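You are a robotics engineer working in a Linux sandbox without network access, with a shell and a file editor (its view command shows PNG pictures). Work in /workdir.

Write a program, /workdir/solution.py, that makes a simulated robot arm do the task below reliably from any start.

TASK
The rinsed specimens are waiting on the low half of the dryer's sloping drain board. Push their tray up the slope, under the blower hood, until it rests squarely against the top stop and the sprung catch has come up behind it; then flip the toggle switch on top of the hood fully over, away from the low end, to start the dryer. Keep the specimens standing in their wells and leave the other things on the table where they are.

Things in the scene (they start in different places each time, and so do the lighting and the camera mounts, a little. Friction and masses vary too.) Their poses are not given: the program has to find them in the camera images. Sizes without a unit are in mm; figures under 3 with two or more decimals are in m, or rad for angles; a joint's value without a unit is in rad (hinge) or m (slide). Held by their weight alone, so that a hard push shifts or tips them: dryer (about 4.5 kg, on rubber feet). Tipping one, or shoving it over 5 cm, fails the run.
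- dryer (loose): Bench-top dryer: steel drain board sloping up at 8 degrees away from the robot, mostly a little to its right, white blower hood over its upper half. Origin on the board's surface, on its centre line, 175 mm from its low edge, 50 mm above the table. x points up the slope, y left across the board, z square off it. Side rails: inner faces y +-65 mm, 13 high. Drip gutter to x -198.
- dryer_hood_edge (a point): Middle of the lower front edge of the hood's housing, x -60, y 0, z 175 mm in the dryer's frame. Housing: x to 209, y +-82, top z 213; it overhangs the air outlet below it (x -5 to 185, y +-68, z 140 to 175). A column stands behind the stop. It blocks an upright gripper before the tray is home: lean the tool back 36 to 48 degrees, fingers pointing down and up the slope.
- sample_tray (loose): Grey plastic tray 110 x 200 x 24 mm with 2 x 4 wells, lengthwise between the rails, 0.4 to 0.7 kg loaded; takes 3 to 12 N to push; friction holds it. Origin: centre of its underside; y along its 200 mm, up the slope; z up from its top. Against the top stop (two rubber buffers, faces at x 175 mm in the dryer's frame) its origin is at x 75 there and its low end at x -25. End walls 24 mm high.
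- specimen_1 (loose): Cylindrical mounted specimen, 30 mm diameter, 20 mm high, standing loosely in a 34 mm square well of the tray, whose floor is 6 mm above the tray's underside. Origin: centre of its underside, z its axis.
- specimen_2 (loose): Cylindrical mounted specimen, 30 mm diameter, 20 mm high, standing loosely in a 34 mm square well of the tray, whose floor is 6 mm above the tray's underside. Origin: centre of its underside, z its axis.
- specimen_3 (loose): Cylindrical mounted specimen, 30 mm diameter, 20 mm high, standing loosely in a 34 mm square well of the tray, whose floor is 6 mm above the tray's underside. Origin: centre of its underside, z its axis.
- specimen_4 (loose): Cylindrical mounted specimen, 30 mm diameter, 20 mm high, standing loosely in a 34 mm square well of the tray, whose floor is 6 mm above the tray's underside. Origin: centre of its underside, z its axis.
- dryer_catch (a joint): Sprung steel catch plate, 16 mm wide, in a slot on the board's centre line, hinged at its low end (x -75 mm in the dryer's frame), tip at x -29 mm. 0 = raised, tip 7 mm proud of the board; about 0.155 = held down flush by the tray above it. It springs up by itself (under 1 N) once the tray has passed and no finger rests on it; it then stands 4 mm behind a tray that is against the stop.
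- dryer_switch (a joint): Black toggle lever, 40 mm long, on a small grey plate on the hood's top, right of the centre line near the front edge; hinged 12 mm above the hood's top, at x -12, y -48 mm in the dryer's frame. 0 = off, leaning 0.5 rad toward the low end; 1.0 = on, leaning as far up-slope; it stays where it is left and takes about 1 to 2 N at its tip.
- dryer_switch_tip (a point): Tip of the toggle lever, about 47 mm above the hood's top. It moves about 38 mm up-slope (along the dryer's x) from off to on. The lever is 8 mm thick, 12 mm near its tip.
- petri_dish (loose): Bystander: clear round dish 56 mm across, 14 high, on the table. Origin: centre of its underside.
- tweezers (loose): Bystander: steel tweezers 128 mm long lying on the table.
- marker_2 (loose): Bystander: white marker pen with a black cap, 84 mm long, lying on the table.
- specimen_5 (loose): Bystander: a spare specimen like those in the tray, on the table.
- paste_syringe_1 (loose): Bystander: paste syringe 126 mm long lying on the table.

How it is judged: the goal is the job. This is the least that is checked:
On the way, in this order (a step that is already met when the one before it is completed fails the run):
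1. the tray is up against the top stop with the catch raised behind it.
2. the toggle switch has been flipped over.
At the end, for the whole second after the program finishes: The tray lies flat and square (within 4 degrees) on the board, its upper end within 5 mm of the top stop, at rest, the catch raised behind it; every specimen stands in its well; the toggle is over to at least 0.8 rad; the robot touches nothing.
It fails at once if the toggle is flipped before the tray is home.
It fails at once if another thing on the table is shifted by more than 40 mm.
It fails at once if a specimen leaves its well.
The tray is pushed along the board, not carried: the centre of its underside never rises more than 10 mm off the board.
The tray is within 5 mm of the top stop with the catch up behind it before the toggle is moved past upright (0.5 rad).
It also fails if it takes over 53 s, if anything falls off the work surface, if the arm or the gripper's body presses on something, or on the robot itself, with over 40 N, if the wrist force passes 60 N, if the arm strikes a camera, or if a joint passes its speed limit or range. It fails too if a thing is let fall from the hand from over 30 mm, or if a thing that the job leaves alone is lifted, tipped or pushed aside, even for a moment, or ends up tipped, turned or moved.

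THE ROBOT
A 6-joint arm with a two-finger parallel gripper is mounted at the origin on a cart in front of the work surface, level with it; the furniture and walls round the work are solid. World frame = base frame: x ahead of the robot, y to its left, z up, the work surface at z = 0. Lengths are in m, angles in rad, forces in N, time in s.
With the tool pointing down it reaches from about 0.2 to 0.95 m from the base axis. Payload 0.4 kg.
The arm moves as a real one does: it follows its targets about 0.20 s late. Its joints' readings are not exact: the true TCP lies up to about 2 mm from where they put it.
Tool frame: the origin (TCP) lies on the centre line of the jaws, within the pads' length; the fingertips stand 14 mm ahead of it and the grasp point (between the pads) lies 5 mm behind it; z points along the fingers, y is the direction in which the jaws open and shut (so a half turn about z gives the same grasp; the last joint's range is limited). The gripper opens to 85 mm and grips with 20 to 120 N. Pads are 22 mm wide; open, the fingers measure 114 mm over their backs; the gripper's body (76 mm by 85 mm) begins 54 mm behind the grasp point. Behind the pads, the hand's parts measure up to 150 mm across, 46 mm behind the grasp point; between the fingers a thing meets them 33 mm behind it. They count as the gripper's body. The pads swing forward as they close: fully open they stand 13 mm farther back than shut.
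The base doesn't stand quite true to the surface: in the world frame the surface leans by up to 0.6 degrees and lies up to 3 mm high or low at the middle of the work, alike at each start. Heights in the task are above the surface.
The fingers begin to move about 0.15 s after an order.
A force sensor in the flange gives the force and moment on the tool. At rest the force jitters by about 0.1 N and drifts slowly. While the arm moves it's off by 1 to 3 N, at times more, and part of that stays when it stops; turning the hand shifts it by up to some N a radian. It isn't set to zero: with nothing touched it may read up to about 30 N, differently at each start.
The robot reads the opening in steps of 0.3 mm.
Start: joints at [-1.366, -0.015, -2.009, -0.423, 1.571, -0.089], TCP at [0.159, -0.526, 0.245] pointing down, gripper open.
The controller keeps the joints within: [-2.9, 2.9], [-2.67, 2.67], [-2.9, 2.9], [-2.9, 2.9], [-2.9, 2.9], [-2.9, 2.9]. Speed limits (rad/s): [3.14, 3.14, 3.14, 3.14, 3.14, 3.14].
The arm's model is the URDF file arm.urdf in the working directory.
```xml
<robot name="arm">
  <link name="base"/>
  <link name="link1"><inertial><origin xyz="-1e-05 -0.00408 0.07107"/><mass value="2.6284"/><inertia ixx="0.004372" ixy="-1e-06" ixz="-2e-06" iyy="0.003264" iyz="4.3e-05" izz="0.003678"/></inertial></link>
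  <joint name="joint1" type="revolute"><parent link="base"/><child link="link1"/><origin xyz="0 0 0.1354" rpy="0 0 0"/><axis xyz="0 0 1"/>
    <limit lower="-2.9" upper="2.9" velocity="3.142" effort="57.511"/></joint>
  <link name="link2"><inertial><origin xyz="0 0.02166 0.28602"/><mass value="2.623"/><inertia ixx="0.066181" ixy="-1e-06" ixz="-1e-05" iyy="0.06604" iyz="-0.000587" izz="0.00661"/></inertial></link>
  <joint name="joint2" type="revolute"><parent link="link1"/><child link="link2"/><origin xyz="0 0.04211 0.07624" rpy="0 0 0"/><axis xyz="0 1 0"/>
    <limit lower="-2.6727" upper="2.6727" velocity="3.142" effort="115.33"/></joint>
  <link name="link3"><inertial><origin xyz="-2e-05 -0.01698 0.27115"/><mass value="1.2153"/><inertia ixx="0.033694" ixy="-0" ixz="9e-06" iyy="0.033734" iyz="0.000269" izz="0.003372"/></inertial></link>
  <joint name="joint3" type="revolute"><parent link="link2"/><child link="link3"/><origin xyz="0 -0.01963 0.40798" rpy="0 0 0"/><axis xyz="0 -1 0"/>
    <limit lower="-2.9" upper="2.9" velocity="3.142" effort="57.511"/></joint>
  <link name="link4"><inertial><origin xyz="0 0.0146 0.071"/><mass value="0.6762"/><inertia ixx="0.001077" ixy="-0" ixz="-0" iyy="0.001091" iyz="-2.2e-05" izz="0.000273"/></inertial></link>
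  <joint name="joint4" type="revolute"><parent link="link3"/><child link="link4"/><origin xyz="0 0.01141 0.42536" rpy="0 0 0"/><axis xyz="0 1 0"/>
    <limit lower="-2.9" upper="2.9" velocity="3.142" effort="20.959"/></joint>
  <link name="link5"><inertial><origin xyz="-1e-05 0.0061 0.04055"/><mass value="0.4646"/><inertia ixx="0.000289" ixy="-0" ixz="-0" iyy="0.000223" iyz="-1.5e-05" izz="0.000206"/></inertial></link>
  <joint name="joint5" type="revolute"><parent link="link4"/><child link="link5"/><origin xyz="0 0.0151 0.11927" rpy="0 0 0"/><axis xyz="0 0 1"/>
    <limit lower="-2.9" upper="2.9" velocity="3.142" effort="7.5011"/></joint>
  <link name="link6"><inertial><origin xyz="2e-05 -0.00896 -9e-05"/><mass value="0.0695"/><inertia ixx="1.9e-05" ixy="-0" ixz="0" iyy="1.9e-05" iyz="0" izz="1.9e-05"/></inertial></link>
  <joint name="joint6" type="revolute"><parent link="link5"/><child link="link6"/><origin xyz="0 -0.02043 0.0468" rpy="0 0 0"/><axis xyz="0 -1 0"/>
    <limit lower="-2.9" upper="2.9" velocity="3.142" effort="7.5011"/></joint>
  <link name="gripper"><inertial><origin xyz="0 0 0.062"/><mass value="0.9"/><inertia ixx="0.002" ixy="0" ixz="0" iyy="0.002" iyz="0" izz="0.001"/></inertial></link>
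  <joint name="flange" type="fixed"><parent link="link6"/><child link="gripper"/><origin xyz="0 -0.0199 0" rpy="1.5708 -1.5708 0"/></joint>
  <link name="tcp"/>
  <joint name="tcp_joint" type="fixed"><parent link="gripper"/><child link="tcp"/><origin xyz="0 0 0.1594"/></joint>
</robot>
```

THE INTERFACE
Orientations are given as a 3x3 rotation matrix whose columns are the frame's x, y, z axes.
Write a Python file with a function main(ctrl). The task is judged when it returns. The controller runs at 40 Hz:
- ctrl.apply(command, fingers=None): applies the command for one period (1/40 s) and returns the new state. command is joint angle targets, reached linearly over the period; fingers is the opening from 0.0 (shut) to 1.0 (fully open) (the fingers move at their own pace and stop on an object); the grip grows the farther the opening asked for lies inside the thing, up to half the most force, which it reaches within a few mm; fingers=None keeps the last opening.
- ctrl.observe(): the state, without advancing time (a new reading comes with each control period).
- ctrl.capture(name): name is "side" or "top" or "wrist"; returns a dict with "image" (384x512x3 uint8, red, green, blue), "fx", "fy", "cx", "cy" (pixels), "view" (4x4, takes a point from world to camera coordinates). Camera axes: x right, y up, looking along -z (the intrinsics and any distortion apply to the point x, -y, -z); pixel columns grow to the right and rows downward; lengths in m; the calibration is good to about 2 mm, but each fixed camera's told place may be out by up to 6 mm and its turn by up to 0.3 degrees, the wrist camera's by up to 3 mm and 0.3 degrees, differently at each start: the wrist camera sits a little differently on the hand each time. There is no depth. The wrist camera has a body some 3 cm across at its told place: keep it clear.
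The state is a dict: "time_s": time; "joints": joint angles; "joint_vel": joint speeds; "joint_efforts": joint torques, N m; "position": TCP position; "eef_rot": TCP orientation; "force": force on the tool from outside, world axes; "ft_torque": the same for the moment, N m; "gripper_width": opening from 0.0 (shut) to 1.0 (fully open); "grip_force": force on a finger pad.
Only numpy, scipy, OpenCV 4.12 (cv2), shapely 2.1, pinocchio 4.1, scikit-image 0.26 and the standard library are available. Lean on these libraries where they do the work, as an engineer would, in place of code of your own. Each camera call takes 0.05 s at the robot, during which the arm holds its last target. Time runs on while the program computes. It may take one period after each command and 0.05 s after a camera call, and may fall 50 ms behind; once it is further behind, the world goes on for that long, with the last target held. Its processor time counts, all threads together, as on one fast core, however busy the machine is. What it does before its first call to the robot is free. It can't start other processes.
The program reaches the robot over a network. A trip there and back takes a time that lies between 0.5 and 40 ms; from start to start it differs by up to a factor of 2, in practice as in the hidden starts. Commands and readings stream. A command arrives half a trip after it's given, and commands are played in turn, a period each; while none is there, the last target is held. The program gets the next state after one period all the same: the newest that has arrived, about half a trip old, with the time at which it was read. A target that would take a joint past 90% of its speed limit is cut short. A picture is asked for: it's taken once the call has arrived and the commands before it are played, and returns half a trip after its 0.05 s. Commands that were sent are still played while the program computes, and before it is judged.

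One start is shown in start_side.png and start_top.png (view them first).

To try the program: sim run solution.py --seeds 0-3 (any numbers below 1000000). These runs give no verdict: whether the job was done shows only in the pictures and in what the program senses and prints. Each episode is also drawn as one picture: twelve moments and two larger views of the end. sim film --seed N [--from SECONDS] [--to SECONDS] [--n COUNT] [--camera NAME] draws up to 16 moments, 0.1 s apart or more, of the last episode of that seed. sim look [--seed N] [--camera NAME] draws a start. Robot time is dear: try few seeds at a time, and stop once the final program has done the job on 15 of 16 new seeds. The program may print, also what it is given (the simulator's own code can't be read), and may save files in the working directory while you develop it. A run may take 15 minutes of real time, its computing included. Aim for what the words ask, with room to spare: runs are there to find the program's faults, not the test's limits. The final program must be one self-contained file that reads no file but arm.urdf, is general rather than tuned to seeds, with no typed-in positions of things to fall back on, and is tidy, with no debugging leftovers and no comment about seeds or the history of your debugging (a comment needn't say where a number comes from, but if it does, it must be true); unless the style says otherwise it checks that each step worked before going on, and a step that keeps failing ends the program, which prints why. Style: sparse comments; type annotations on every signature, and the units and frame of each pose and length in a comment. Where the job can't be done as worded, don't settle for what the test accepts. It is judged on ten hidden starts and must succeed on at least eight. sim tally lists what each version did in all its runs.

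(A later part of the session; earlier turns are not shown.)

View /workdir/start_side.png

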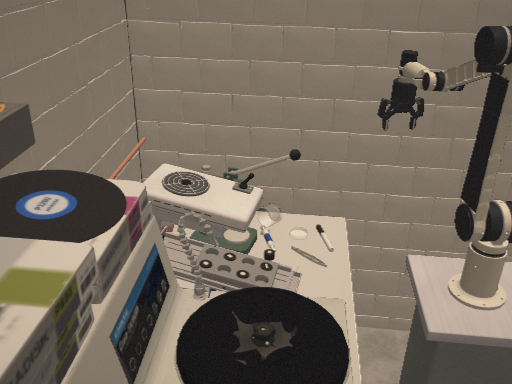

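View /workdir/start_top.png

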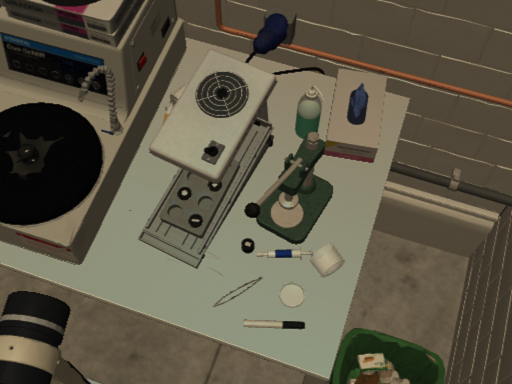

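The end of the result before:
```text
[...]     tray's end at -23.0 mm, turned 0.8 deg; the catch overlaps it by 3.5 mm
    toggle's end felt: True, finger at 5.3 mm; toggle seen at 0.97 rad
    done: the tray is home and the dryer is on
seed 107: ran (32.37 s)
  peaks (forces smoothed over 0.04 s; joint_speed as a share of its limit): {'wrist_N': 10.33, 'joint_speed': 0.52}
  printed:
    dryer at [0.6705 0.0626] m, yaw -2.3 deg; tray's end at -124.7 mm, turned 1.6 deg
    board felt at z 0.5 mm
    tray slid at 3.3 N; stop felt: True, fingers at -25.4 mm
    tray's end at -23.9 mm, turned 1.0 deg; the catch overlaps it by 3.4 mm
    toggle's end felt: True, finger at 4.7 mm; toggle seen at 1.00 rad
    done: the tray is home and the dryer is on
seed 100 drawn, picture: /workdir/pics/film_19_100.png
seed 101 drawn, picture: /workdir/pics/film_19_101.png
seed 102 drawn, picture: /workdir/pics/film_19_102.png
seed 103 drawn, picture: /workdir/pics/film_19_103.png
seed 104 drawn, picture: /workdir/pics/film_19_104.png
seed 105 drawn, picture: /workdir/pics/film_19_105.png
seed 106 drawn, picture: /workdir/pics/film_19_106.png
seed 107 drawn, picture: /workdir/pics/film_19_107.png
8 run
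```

```bash
cd /workdir; sim run solution.py --seeds 108-115 | grep -v -e drawn -e printed; python -c "
import cv2,glob,numpy as np
F=[sorted(glob.glob(f'pics/film_*_{s}.png'))[-1] for s in range(100,116)]
I=[cv2.imread(f)[675:,600:][20:400,120:570] for f in F]
cv2.imwrite('m.png',np.vstack([np.hstack(I[i:i+4]) for i in range(0,16,4)]))"; sim tally; cat solution.py
```

View /workdir/m.png

```text
seed 108: ran (33.1 s)
  peaks (forces smoothed over 0.04 s; joint_speed as a share of its limit): {'wrist_N': 11.09, 'joint_speed': 0.52}
    dryer at [0.6793 0.0733] m, yaw -9.2 deg; tray's end at -138.5 mm, turned 1.2 deg
    board felt at z 0.1 mm
    tray slid at 3.2 N; stop felt: True, fingers at -23.5 mm
    tray's end at -25.4 mm, turned 0.2 deg; the catch overlaps it by 2.9 mm
    toggle's end felt: True, finger at 6.9 mm; toggle seen at 1.00 rad
    done: the tray is home and the dryer is on
seed 109: ran (32.28 s)
  peaks (forces smoothed over 0.04 s; joint_speed as a share of its limit): {'wrist_N': 10.2, 'joint_speed': 0.52}
    dryer at [0.665  0.0832] m, yaw -9.5 deg; tray's end at -119.1 mm, turned -0.2 deg
    board felt at z 0.4 mm
    tray slid at 2.5 N; stop felt: True, fingers at -25.5 mm
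    tray's end at -22.5 mm, turned 0.0 deg; the catch overlaps it by 3.0 mm
    toggle's end felt: True, finger at 4.2 mm; toggle seen at 0.98 rad
    done: the tray is home and the dryer is on
seed 110: ran (33.39 s)
  peaks (forces smoothed over 0.04 s; joint_speed as a share of its limit): {'wrist_N': 11.1, 'joint_speed': 0.52}
    dryer at [0.682  0.0653] m, yaw -6.5 deg; tray's end at -137.0 mm, turned 0.8 deg
    board felt at z 0.0 mm
    tray slid at 4.6 N; stop felt: True, fingers at -22.6 mm
    tray's end at -23.4 mm, turned 0.2 deg; the catch overlaps it by 2.9 mm
    toggle's end felt: True, finger at 7.4 mm; toggle seen at 0.98 rad
    done: the tray is home and the dryer is on
seed 111: ran (20.68 s)
  peaks (forces smoothed over 0.04 s; joint_speed as a share of its limit): {'wrist_N': 9.06, 'joint_speed': 0.41}
    dryer at [0.6448 0.0424] m, yaw -3.7 deg; tray's end at -111.1 mm, turned 1.8 deg
    board felt at z 0.3 mm
    tray slid at 2.1 N; stop felt: True, fingers at -24.2 mm
    stopped: cannot see the tray's low end
seed 112: ran (32.36 s)
  peaks (forces smoothed over 0.04 s; joint_speed as a share of its limit): {'wrist_N': 10.54, 'joint_speed': 0.52}
    dryer at [0.6438 0.0846] m, yaw -14.8 deg; tray's end at -146.1 mm, turned -1.0 deg
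    board felt at z 0.4 mm
    tray slid at 2.2 N; stop felt: True, fingers at -25.5 mm
    tray's end at -23.0 mm, turned 0.8 deg; the catch overlaps it by 3.5 mm
    toggle's end felt: True, finger at 4.4 mm; toggle seen at 1.00 rad
    done: the tray is home and the dryer is on
seed 113: ran (31.67 s)
  peaks (forces smoothed over 0.04 s; joint_speed as a share of its limit): {'wrist_N': 9.89, 'joint_speed': 0.52}
    dryer at [0.6435 0.0396] m, yaw -4.7 deg; tray's end at -126.2 mm, turned -1.6 deg
    board felt at z 0.8 mm
    tray slid at 3.4 N; stop felt: True, fingers at -27.1 mm
    tray's end at -21.7 mm, turned 0.8 deg; the catch overlaps it by 3.2 mm
    toggle's end felt: True, finger at 2.5 mm; toggle seen at 0.99 rad
    done: the tray is home and the dryer is on
seed 114: ran (32.8 s)
  peaks (forces smoothed over 0.04 s; joint_speed as a share of its limit): {'wrist_N': 9.84, 'joint_speed': 0.52}
    dryer at [0.6738 0.041 ] m, yaw -3.0 deg; tray's end at -119.0 mm, turned 0.4 deg
    board felt at z 0.4 mm
    tray slid at 2.8 N; stop felt: True, fingers at -24.5 mm
    tray's end at -24.7 mm, turned 0.8 deg; the catch overlaps it by 3.2 mm
    toggle's end felt: True, finger at 6.5 mm; toggle seen at 1.01 rad
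    done: the tray is home and the dryer is on
seed 115: ran (31.87 s)
  peaks (forces smoothed over 0.04 s; joint_speed as a share of its limit): {'wrist_N': 11.49, 'joint_speed': 0.52}
    dryer at [0.6748 0.0714] m, yaw -1.0 deg; tray's end at -149.0 mm, turned -0.4 deg
    board felt at z 0.6 mm
    tray slid at 3.5 N; stop felt: True, fingers at -26.8 mm
    tray's end at -23.4 mm, turned 0.2 deg; the catch overlaps it by 2.9 mm
    toggle's end felt: True, finger at 3.6 mm; toggle seen at 1.01 rad
    done: the tray is home and the dryer is on
8 run
version 1, cap.py: 2 runs, on seeds 1-2; peak wrist force 0 N, highest fall 0 mm, largest shift of a thing to be left alone 0 mm
version 2, ex1.py: 2 runs, on seeds 5-6; peak wrist force 1 N, highest fall 0 mm, largest shift of a thing to be left alone 0 mm
version 3, dev.py: 1 runs, on seeds 5; peak wrist force 11 N, highest fall 0 mm, largest shift of a thing to be left alone 0 mm
version 4, dev.py: 1 runs, on seeds 6; peak wrist force 11 N, highest fall 0 mm, largest shift of a thing to be left alone 0 mm
version 5, dev.py: 4 runs, on seeds 0-3; peak wrist force 12 N, highest fall 0 mm, largest shift of a thing to be left alone 0 mm
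version 6, dev.py: 1 runs, on seeds 1; peak wrist force 9 N, highest fall 0 mm, largest shift of a thing to be left alone 0 mm
version 7, solution.py as it stands: 16 runs, on seeds 100-115; peak wrist force 14 N, highest fall 0 mm, largest shift of a thing to be left alone 0 mm
"""Push the specimen tray up the dryer's drain board to its stop, then switch the dryer on.

Lengths are in m, angles in rad, forces in N and times in s. Poses are 4x4 matrices.
World frame: the robot's base. Dryer frame: on the board, x up the slope, y left, z off it.
Tool frame: at the TCP, z along the fingers, y across the jaws, x toward the wrist camera.
"""
from __future__ import annotations

from typing import Any, Callable

import cv2
import numpy as np
import pinocchio as pin
from scipy.ndimage import map_coordinates
from scipy.spatial.transform import Rotation, Slerp

Array = np.ndarray
Camera = dict[str, Any]
Point = tuple[float, float, float] | Array

PERIOD = 1 / 40  # s
SETTLE = 0.4  # s for the arm to catch up with its target
ATTEMPTS = 2

# The dryer's shape: m, dryer frame.
SLOPE = np.radians(8)
BOARD_HEIGHT = 0.050  # of the origin above the table
GRILLE = np.array([0.117, 0.0, 0.213])
GRILLE_RADIUS = 0.0565
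GROOVE_ENDS = np.array([-0.167, 0.0, 0.0])
GROOVE_OFFSETS = (0.024, 0.047)  # to either side of the centre line
TRAY_HOME = -0.025  # x of the tray's low end when it is against the stop
CATCH_HINGE = -0.075
SWITCH_HINGE = np.array([-0.012, -0.048, 0.225])
KNOB_REACH = 0.034  # from the hinge to the knob's centre
KNOB_RADIUS = 0.006
LEVER_UPRIGHT = 0.5  # rad from off

# Points of the hand: m, tool frame.
TCP = np.zeros(3)
PUSH_EDGE = np.array([0.011, 0.0, 0.012])  # leading edge of the half-open fingertips
FINGER_BACK = np.array([0.0, 0.007, 0.014])  # outer edge of a shut fingertip
PAD_WIDTH = 0.022
PUSH_OPENING = 0.52  # share of full opening; the fingers straddle the catch

# Leans (rad) from the board's normal. The larger keeps the wrist camera off the hood, but brings
# the wrist close to the table, so it is used only at the top of the push.
LOW_LEAN = np.radians(28)
HIGH_LEAN = np.radians(46)

# Places of the TCP and heights of the pushing edge: m, dryer frame.
HOOD_VIEW = (-0.03, 0.0, 0.36)
HOOD_FRONT = (-0.19, 0.0, 0.30)
BOARD_VIEW = (-0.21, 0.0, 0.12)
HOME_VIEW = (-0.175, 0.0, 0.035)
PUSH_HEIGHT = 0.020

# The work area: m, world frame.
TRAVEL_HEIGHT = 0.45
SEARCH_CENTRE = (0.65, 0.0)
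SEARCH_REACH = 0.35

# Changes of the wrist force: N.
BUMP_FORCE = 25.0
TOUCH_FORCE = 3.0
SEAT_FORCE = 6.0  # on top of the force that slides the tray
RETRY_FORCE = 15.0  # more than any tray takes to slide
SWITCH_FORCE = 5.5


class StepFailed(Exception):
    """A step of the job did not work."""


def pose(position: Point, rotation: Array) -> Array:
    """Pose from a position (m) and a rotation matrix, both in the parent frame."""
    result = np.eye(4)
    result[:3, :3], result[:3, 3] = rotation, position
    return result


def transform(frame: Array, points: Point) -> Array:
    """Points (m, last axis xyz) of a frame, expressed in its parent."""
    return np.asarray(points) @ frame[:3, :3].T + frame[:3, 3]


def dryer_frame(yaw: float, mark: Array, seen_at: Array) -> Array:
    """World pose of a dryer whose `mark` (m, dryer frame) lies over `seen_at` (m, world)."""
    rotation = Rotation.from_euler("ZY", [yaw, -SLOPE]).as_matrix()
    x, y, _ = seen_at - rotation @ mark
    return pose((x, y, BOARD_HEIGHT), rotation)


def hand_pose(dryer: Array, position: Point, lean: float, spin: float = 0.0) -> Array:
    """World pose of a hand at `position` (m, dryer frame), its fingers leaning up the slope."""
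    return dryer @ pose(position, Rotation.from_euler("YXZ", [-lean, np.pi, spin]).as_matrix())


def plane_grid(xs: Array, ys: Array, z: float) -> Array:
    """Points (m) of a plane: rows follow xs, columns follow ys."""
    return np.stack(np.broadcast_arrays(xs[:, None], ys[None, :], z), axis=-1)


def span(half: float, step: float) -> Array:
    """Offsets (m) from -half to half."""
    count = round(half / step)
    return np.arange(-count, count + 1) * step


def brightness(camera: Camera, points: Array) -> Array:
    """Grey levels that the camera sees at `points` (m, world frame)."""
    x, y, z = np.moveaxis(transform(camera["view"], points), -1, 0)
    pixels = [camera["cy"] + camera["fy"] * y / z, camera["cx"] - camera["fx"] * x / z]
    grey = cv2.cvtColor(camera["image"], cv2.COLOR_RGB2GRAY).astype(np.float32)
    return map_coordinates(grey, pixels, order=1, mode="nearest")


def match(camera: Camera, grid: Array, pattern: Array, mask: Array, name: str) -> Array:
    """The point of `grid` (m, world frame) on which the pattern is centred."""
    scores = cv2.matchTemplate(brightness(camera, grid), pattern.astype(np.float32),
                               cv2.TM_CCOEFF_NORMED, mask=mask.astype(np.float32))
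    scores[~(np.abs(scores) <= 1)] = 0
    if scores.max() < 0.55:
        raise StepFailed(f"cannot see {name} (match {scores.max():.2f})")
    row, column = np.unravel_index(scores.argmax(), scores.shape)
    return grid[row + pattern.shape[0] // 2, column + pattern.shape[1] // 2]


def find_grille(camera: Camera, centre: Array, reach: float, step: float) -> Array:
    """Centre (m, world) of the hood's dark fan grille, sought every `step` (m) within `reach` (m)
    of the world pose `centre`, in its xy plane."""
    outer = GRILLE_RADIUS + 0.018
    radius = np.hypot(*np.meshgrid(span(outer, step), span(outer, step)))
    window = span(outer + reach, step)
    grid = transform(centre, plane_grid(window, window, 0.0))
    return match(camera, grid, radius > GRILLE_RADIUS, radius < outer, "the hood's grille")


def refind_grille(camera: Camera, dryer: Array) -> Array:
    """Centre (m, world) of the grille near where the dryer's world pose puts it."""
    return find_grille(camera, dryer @ pose(GRILLE, np.eye(3)), 0.025, 0.0005)


def find_groove_ends(camera: Camera, dryer: Array) -> Array:
    """Middle (m, world) of the low ends of the board's four dark grooves."""
    step, length, width, reach = 0.0005, 0.009, 0.058, 0.02  # m, dryer frame
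    x, y = np.meshgrid(span(length, step), span(width, step), indexing="ij")
    off_groove = np.min([np.abs(np.abs(y) - offset) for offset in GROOVE_OFFSETS], axis=0)
    pattern = (x < 0) | (off_groove > 0.0016)
    grid = GROOVE_ENDS + plane_grid(span(length + reach, step), span(width + reach, step), 0.0)
    return match(camera, transform(dryer, grid), pattern, x > -0.006, "the board's grooves")


def find_dryer(camera: Camera) -> Array:
    """Rough world pose of the dryer: the grille places it and the switch plate turns it."""
    height = transform(dryer_frame(0.0, GRILLE, np.zeros(3)), GRILLE)[2]
    grille = find_grille(camera, pose((*SEARCH_CENTRE, height), np.eye(3)), SEARCH_REACH, 0.003)
    patch = plane_grid(np.arange(-0.052, 0.05, 0.002), span(0.074, 0.002), GRILLE[2])
    bare = np.any(np.abs(patch - SWITCH_HINGE)[..., :2] > (0.023, 0.016), axis=-1)
    frames = [dryer_frame(yaw, GRILLE, grille) for yaw in np.radians(np.arange(-60, 61))]
    scores = [np.corrcoef(brightness(camera, transform(frame, patch)).ravel(), bare.ravel())[0, 1]
              for frame in frames]
    if max(scores) < 0.5:
        raise StepFailed(f"cannot see the switch plate (match {max(scores):.2f})")
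    return frames[int(np.argmax(scores))]


def find_dark_edge(camera: Camera, dryer: Array, start: float, y: float) -> float:
    """The x at which the board first looks dark, going up the line at `y` from x = `start`
    (all m, dryer frame)."""
    xs, gap = np.arange(start, TRAY_HOME + 0.02, 0.00025), 8
    strip = plane_grid(xs, y + span(0.004, 0.001), 0.0)
    profile = np.log1p(brightness(camera, transform(dryer, strip)).mean(axis=1))
    drop = profile[:-gap] - profile[gap:]
    dark = np.flatnonzero(drop > 0.2)
    if not dark.size:
        raise StepFailed("cannot see the tray's low end")
    return float(xs[dark[0] + drop[dark[0]:dark[0] + gap].argmax() + gap // 2])


def find_tray_end(camera: Camera, dryer: Array, start: float) -> tuple[float, float]:
    """The x (m) and turn (rad), dryer frame, of the tray's shaded end wall beyond x = `start`."""
    side = float(np.mean(GROOVE_OFFSETS))
    left, right = (find_dark_edge(camera, dryer, start, y) for y in (side, -side))
    return (left + right) / 2, float(np.arctan2(right - left, 2 * side))


def find_switch_angle(camera: Camera, hood: Array) -> float:
    """The toggle's angle (rad from off), from how far its black knob reaches up the slope."""
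    hood = pose(refind_grille(camera, hood) - hood[:3, :3] @ GRILLE, hood[:3, :3])
    height = SWITCH_HINGE[2] + KNOB_REACH * np.cos(LEVER_UPRIGHT)
    xs = SWITCH_HINGE[0] + span(0.035, 0.00025)
    strip = plane_grid(xs, SWITCH_HINGE[1] + span(0.003, 0.001), height)
    profile = brightness(camera, transform(hood, strip)).min(axis=1)
    black = np.flatnonzero(profile < 0.35 * profile.max())
    if not black.size:
        raise StepFailed("cannot see the toggle")
    throw = xs[black[-1]] - KNOB_RADIUS - SWITCH_HINGE[0]
    return LEVER_UPRIGHT + float(np.arcsin(np.clip(throw / KNOB_REACH, -1, 1)))


class Arm:
    """Guarded motions. Poses are in the world frame; `point` (m, tool frame) is what they place."""

    def __init__(self, ctrl: Any) -> None:
        self.model = pin.buildModelFromUrdf("arm.urdf")
        self.data = self.model.createData()
        self.tcp = self.model.getFrameId("tcp")
        self.ctrl = ctrl
        self.state = ctrl.observe()
        self.target = np.array(self.state["joints"])
        self.opening = 1.0
        self.rest_force = np.array(self.state["force"])

    def forward(self, joints: Array) -> Array:
        """World pose of the TCP."""
        pin.framesForwardKinematics(self.model, self.data, joints)
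        return self.data.oMf[self.tcp].homogeneous

    def inverse(self, goal: Array) -> Array:
        """Joints near the present target that put the TCP at the world pose `goal`."""
        joints = self.target
        for _ in range(100):
            error = pin.log6(pin.SE3(self.forward(joints)).actInv(pin.SE3(goal))).vector
            if np.linalg.norm(error) < 1e-6:
                if np.all(np.abs(joints) < self.model.upperPositionLimit - 0.02):
                    return joints
                break
            jacobian = pin.computeFrameJacobian(self.model, self.data, joints, self.tcp)
            change = np.linalg.lstsq(jacobian, error, rcond=1e-4)[0]
            joints = joints + change / max(1.0, np.abs(change).max() / 0.3)
        raise StepFailed(f"cannot reach {np.round(goal[:3, 3], 3)}")

    def where(self, point: Array, frame: Array) -> Array:
        """Measured place (m) of a point of the hand in the frame whose world pose is given."""
        tool = pose(self.state["position"], self.state["eef_rot"])
        return transform(np.linalg.inv(frame) @ tool, point)

    def load(self) -> Array:
        """Force on the hand (N, world axes) since the last tare."""
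        return self.state["force"] - self.rest_force

    def step(self, joints: Array) -> None:
        self.target = joints
        self.state = self.ctrl.apply(joints, self.opening)

    def wait(self, seconds: float = SETTLE) -> None:
        for _ in range(round(seconds / PERIOD)):
            self.step(self.target)

    def tare(self) -> None:
        self.wait()
        self.rest_force = np.array(self.state["force"])

    def look(self) -> Camera:
        self.tare()
        return self.ctrl.capture("wrist")

    def follow(self, path: Callable[[float], Array], shares: Array,
               stop: Callable[[], bool] | None = None) -> bool:
        """Play a joint path; returns whether `stop` ended it early."""
        for share in shares:
            self.step(path(share))
            bumped = np.linalg.norm(self.load()) > BUMP_FORCE
            if bumped or (stop is not None and stop()):
                # The arm trails its target, so aim at where it is to halt it at once.
                self.step(np.array(self.state["joints"]))
                if bumped:
                    raise StepFailed(f"ran into something at {np.round(self.state['position'], 3)}")
                return True
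        return False

    def swing(self, goal: Array, seconds: float) -> None:
        """Move the TCP to `goal` along a straight line of the joints."""
        start, end = self.target, self.inverse(goal)

        def joints_at(share: float) -> Array:
            return start + share * (end - start)

        self.follow(joints_at, eased(seconds))

    def line(self, goal: Array, point: Array) -> Callable[[float], Array]:
        """Joint path that takes `point` straight to `goal`."""
        offset = pose(point, np.eye(3))
        start = self.forward(self.target) @ offset
        turn = Slerp([0, 1], Rotation.from_matrix([start[:3, :3], goal[:3, :3]]))

        def joints_at(share: float) -> Array:
            position = start[:3, 3] + share * (goal[:3, 3] - start[:3, 3])
            return self.inverse(pose(position, turn(share).as_matrix()) @ np.linalg.inv(offset))

        return joints_at

    def move(self, goal: Array, seconds: float, point: Array = TCP) -> None:
        self.follow(self.line(goal, point), eased(seconds))

    def probe(self, goal: Array, speed: float, point: Array, force: float) -> bool:
        """Creep toward `goal` at `speed` (m/s); returns whether `force` (N) opposed it."""
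        travel = goal[:3, 3] - transform(self.forward(self.target), point)
        distance = np.linalg.norm(travel)
        shares = np.linspace(0, 1, int(distance / speed / PERIOD) + 2)[1:]

        def opposed() -> bool:
            return -self.load() @ travel / distance > force

        return self.follow(self.line(goal, point), shares, opposed)


def eased(seconds: float) -> Array:
    """Share of a motion done at each period, starting and ending at rest."""
    return (1 - np.cos(np.linspace(0, np.pi, round(seconds / PERIOD) + 1)[1:])) / 2


def survey(arm: Arm) -> tuple[Array, Array, float]:
    """Two world poses of the dryer, `board` fitted at the grooves and `hood` at the grille, and
    the x (m, dryer frame) of the tray's low end."""
    rough = find_dryer(arm.ctrl.capture("top"))
    raised = arm.forward(arm.target)
    raised[2, 3] = TRAVEL_HEIGHT
    arm.move(raised, 1.1)
    arm.swing(hand_pose(rough, HOOD_VIEW, LOW_LEAN), 2.2)
    grille = refind_grille(arm.look(), rough)
    arm.move(hand_pose(rough, HOOD_FRONT, LOW_LEAN), 0.9)
    arm.move(hand_pose(rough, BOARD_VIEW, LOW_LEAN), 1.1)
    camera = arm.look()
    grooves = find_groove_ends(camera, rough)
    yaw = np.arctan2(grille[1] - grooves[1], grille[0] - grooves[0])
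    board = dryer_frame(yaw, GROOVE_ENDS, grooves)
    tray_end, turn = find_tray_end(camera, board, GROOVE_ENDS[0])
    print(f"dryer at {np.round(board[:2, 3], 4)} m, yaw {np.degrees(yaw):.1f} deg; "
          f"tray's end at {tray_end * 1e3:.1f} mm, turned {np.degrees(turn):.1f} deg")
    return board, dryer_frame(yaw, GRILLE, grille), tray_end


def push_pose(board: Array, x: float, height: float = PUSH_HEIGHT) -> Array:
    """World pose of the pushing edge at `x` and `height` (m, dryer frame)."""
    lean = np.interp(x, [-0.10, TRAY_HOME - 0.012], [LOW_LEAN, HIGH_LEAN])
    return hand_pose(board, (x, 0.0, height), lean)


def start_push(arm: Arm, board: Array, tray_end: float) -> float:
    """Get behind the tray, make room there and feel the board; returns its z (m, dryer frame)."""
    behind = tray_end - 0.012
    clear = max(behind, -0.125)  # x at which the fingers' heels are well onto the board
    arm.opening = PUSH_OPENING
    arm.move(push_pose(board, behind, 0.045), 0.9, PUSH_EDGE)
    arm.move(push_pose(board, behind), 0.7, PUSH_EDGE)
    if tray_end < clear + 0.008:
        arm.move(push_pose(board, clear + 0.008), 1.5, PUSH_EDGE)
        arm.move(push_pose(board, clear), 0.3, PUSH_EDGE)
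    arm.tare()
    heel = PUSH_EDGE - (PAD_WIDTH, 0.0, 0.0)
    if not arm.probe(push_pose(board, clear, 0.0), 0.006, PUSH_EDGE, TOUCH_FORCE):
        raise StepFailed("did not feel the board")
    level = float(arm.where(heel, board)[2])
    print(f"board felt at z {level * 1e3:.1f} mm")
    arm.move(push_pose(board, clear, PUSH_HEIGHT + level), 0.4, PUSH_EDGE)
    return level


def seat_tray(arm: Arm, board: Array, height: float, least_force: float) -> None:
    """Push at `height` (m, dryer frame) until the stop is felt with at least `least_force` (N),
    then back away from the tray."""
    arm.tare()
    arm.move(push_pose(board, TRAY_HOME - 0.012, height), 3.0, PUSH_EDGE)
    sliding = -arm.load() @ board[:3, 0]
    felt = arm.probe(push_pose(board, TRAY_HOME + 0.009, height), 0.005, PUSH_EDGE,
                     max(sliding + SEAT_FORCE, least_force))
    arm.wait(0.2)
    reached = arm.where(PUSH_EDGE, board)[0]
    print(f"tray slid at {sliding:.1f} N; stop felt: {felt}, fingers at {reached * 1e3:.1f} mm")
    arm.move(push_pose(board, reached - 0.015, height), 0.5, PUSH_EDGE)
    arm.move(hand_pose(board, HOME_VIEW, np.radians(40)), 1.3)


def tray_is_home(camera: Camera, board: Array) -> bool:
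    """Seen from low down, a raised catch hides the foot of the tray's end wall."""
    tray_end, turn = find_tray_end(camera, board, CATCH_HINGE)
    hidden = find_dark_edge(camera, board, CATCH_HINGE + 0.015, 0.0) - tray_end
    print(f"tray's end at {tray_end * 1e3:.1f} mm, turned {np.degrees(turn):.1f} deg; "
          f"the catch overlaps it by {hidden * 1e3:.1f} mm")
    return abs(tray_end - TRAY_HOME) < 0.01 and abs(turn) < np.radians(3) and hidden > 0.001


def push_tray_home(arm: Arm, board: Array, tray_end: float) -> float:
    """Seat the tray whose low end is at x = `tray_end`; returns the z at which the board was
    felt (both m, dryer frame)."""
    level = start_push(arm, board, tray_end)
    for attempt in range(ATTEMPTS):
        seat_tray(arm, board, PUSH_HEIGHT + level, RETRY_FORCE if attempt else SEAT_FORCE)
        if tray_is_home(arm.look(), board):
            return level
        arm.move(push_pose(board, -0.10, PUSH_HEIGHT + level), 0.8, PUSH_EDGE)
    raise StepFailed("the tray is not home with the catch up behind it")


def flip_switch(arm: Arm, hood: Array) -> None:
    """Push the toggle over with the back of a shut finger, rising and falling with its knob."""

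    def finger(x: float, z: float) -> Array:
        """World pose of the finger's edge at x, z (m, dryer axes) from the hinge."""
        return hand_pose(hood, SWITCH_HINGE + (x, 0.0, z), 0.0, -np.pi / 2)

    for _ in range(ATTEMPTS):
        arm.opening = 0.0
        arm.move(finger(-0.038, 0.075), 1.7, FINGER_BACK)
        arm.move(finger(-0.034, 0.019), 0.8, FINGER_BACK)
        arm.tare()
        arm.move(finger(-0.002, 0.027), 1.3, FINGER_BACK)
        felt = arm.probe(finger(0.018, 0.023), 0.007, FINGER_BACK, SWITCH_FORCE)
        reached = arm.where(FINGER_BACK, hood) - SWITCH_HINGE
        arm.move(finger(reached[0] - 0.012, 0.027), 0.4, FINGER_BACK)
        arm.move(finger(-0.015, 0.075), 0.5, FINGER_BACK)
        arm.opening = 1.0
        arm.move(hand_pose(hood, HOOD_VIEW, LOW_LEAN), 1.6)
        angle = find_switch_angle(arm.look(), hood)
        print(f"toggle's end felt: {felt}, finger at {reached[0] * 1e3:.1f} mm; "
              f"toggle seen at {angle:.2f} rad")
        if angle > 0.85:
            return
    raise StepFailed("the toggle did not go fully over")


def main(ctrl: Any) -> None:
    arm = Arm(ctrl)
    try:
        board, hood, tray_end = survey(arm)
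        level = push_tray_home(arm, board, tray_end)
        hood[2, 3] += level
        arm.move(hand_pose(board, BOARD_VIEW, LOW_LEAN), 0.8)
        arm.move(hand_pose(board, HOOD_FRONT, LOW_LEAN), 0.9)
        flip_switch(arm, hood)
        print("done: the tray is home and the dryer is on")
    except StepFailed as failure:
        print(f"stopped: {failure}")
```

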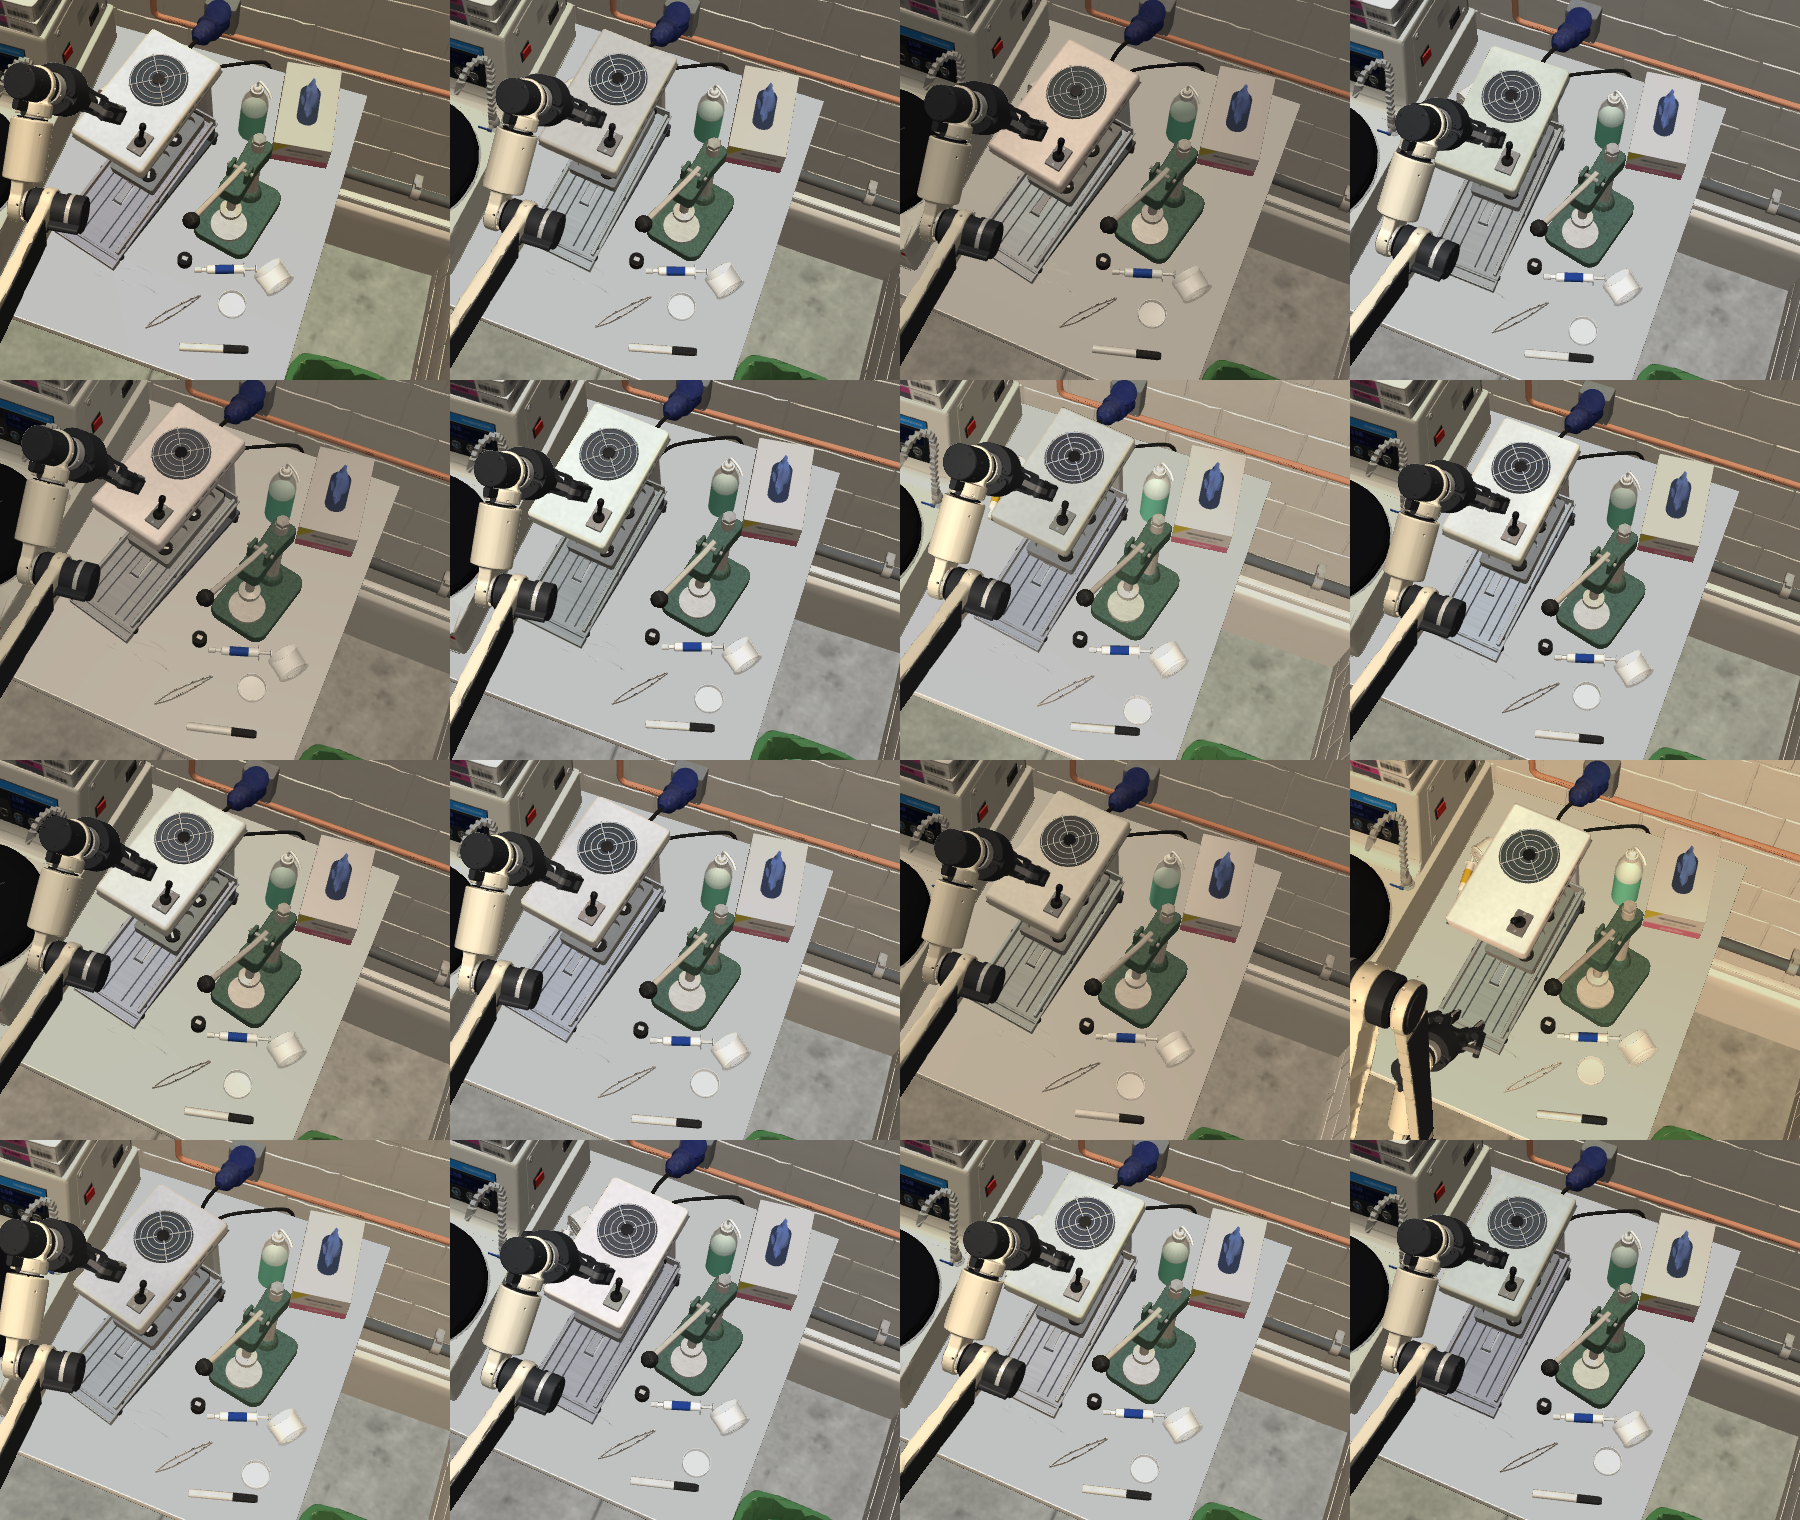

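```bash
cd /workdir; python -c "
import cv2,glob
I=cv2.imread(sorted(glob.glob('pics/film_*_111.png'))[-1])[675:,:600]
cv2.imwrite('a.png',cv2.resize(I,None,fx=2,fy=2,interpolation=cv2.INTER_CUBIC))
import numpy as np
for x in (268,328,385): print(x,[tuple(int(v) for v in I[y,x-3:x+4].mean(0)) for y in range(30,96,4)])"
```

View /workdir/a.png

```text
268 [(108, 131, 133), (110, 130, 131), (111, 130, 130), (113, 130, 130), (100, 121, 130), (95, 114, 128), (92, 111, 125), (90, 109, 123), (89, 108, 122), (87, 106, 119), (95, 110, 116), (91, 110, 124), (124, 144, 146), (140, 162, 160), (134, 154, 153), (138, 159, 158), (134, 155, 154)]
328 [(103, 125, 132), (108, 129, 133), (112, 130, 132), (114, 130, 130), (97, 117, 130), (94, 114, 129), (93, 112, 126), (91, 109, 123), (87, 106, 118), (86, 104, 117), (112, 129, 130), (143, 167, 164), (142, 157, 155), (141, 157, 155), (142, 157, 155), (142, 157, 155), (141, 156, 155)]
385 [(103, 124, 130), (108, 129, 132), (112, 129, 130), (115, 131, 130), (94, 114, 128), (92, 111, 125), (91, 110, 123), (89, 107, 121), (87, 106, 118), (87, 106, 118), (102, 124, 133), (91, 111, 125), (139, 160, 158), (140, 161, 159), (135, 156, 155), (140, 160, 159), (137, 158, 157)]
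```

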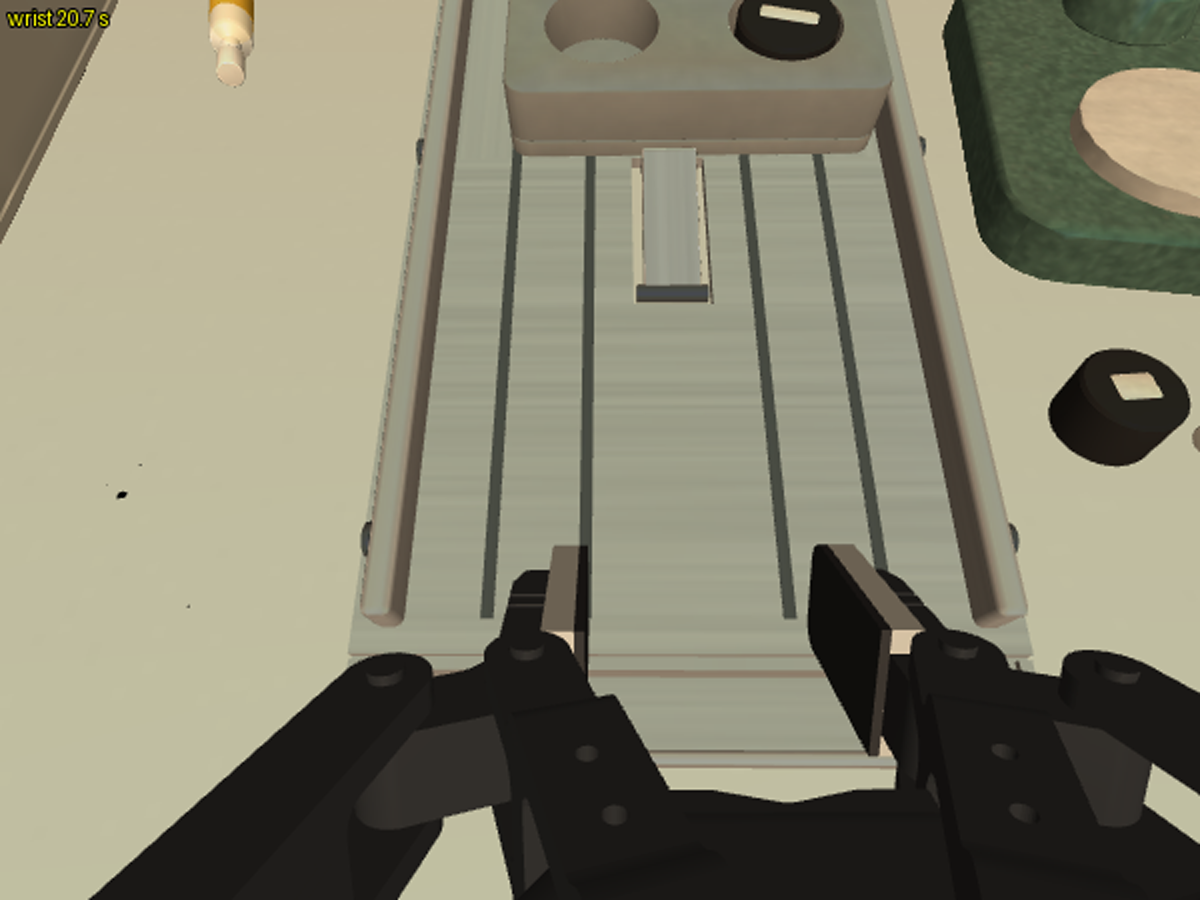

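```bash
cd /workdir; rm -rf d __pycache__ an.py cap.py dev.py ex1.py lib0.py off.py r.py u.py wrap.txt a.png m.png p.png [stw][01].png; ls; sim tally | tail -1
```

```text
arm.urdf
pics
solution.py
start_side.png
start_top.png
version 7, solution.py as it stands: 16 runs, on seeds 100-115; peak wrist force 14 N, highest fall 0 mm, largest shift of a thing to be left alone 0 mm
```

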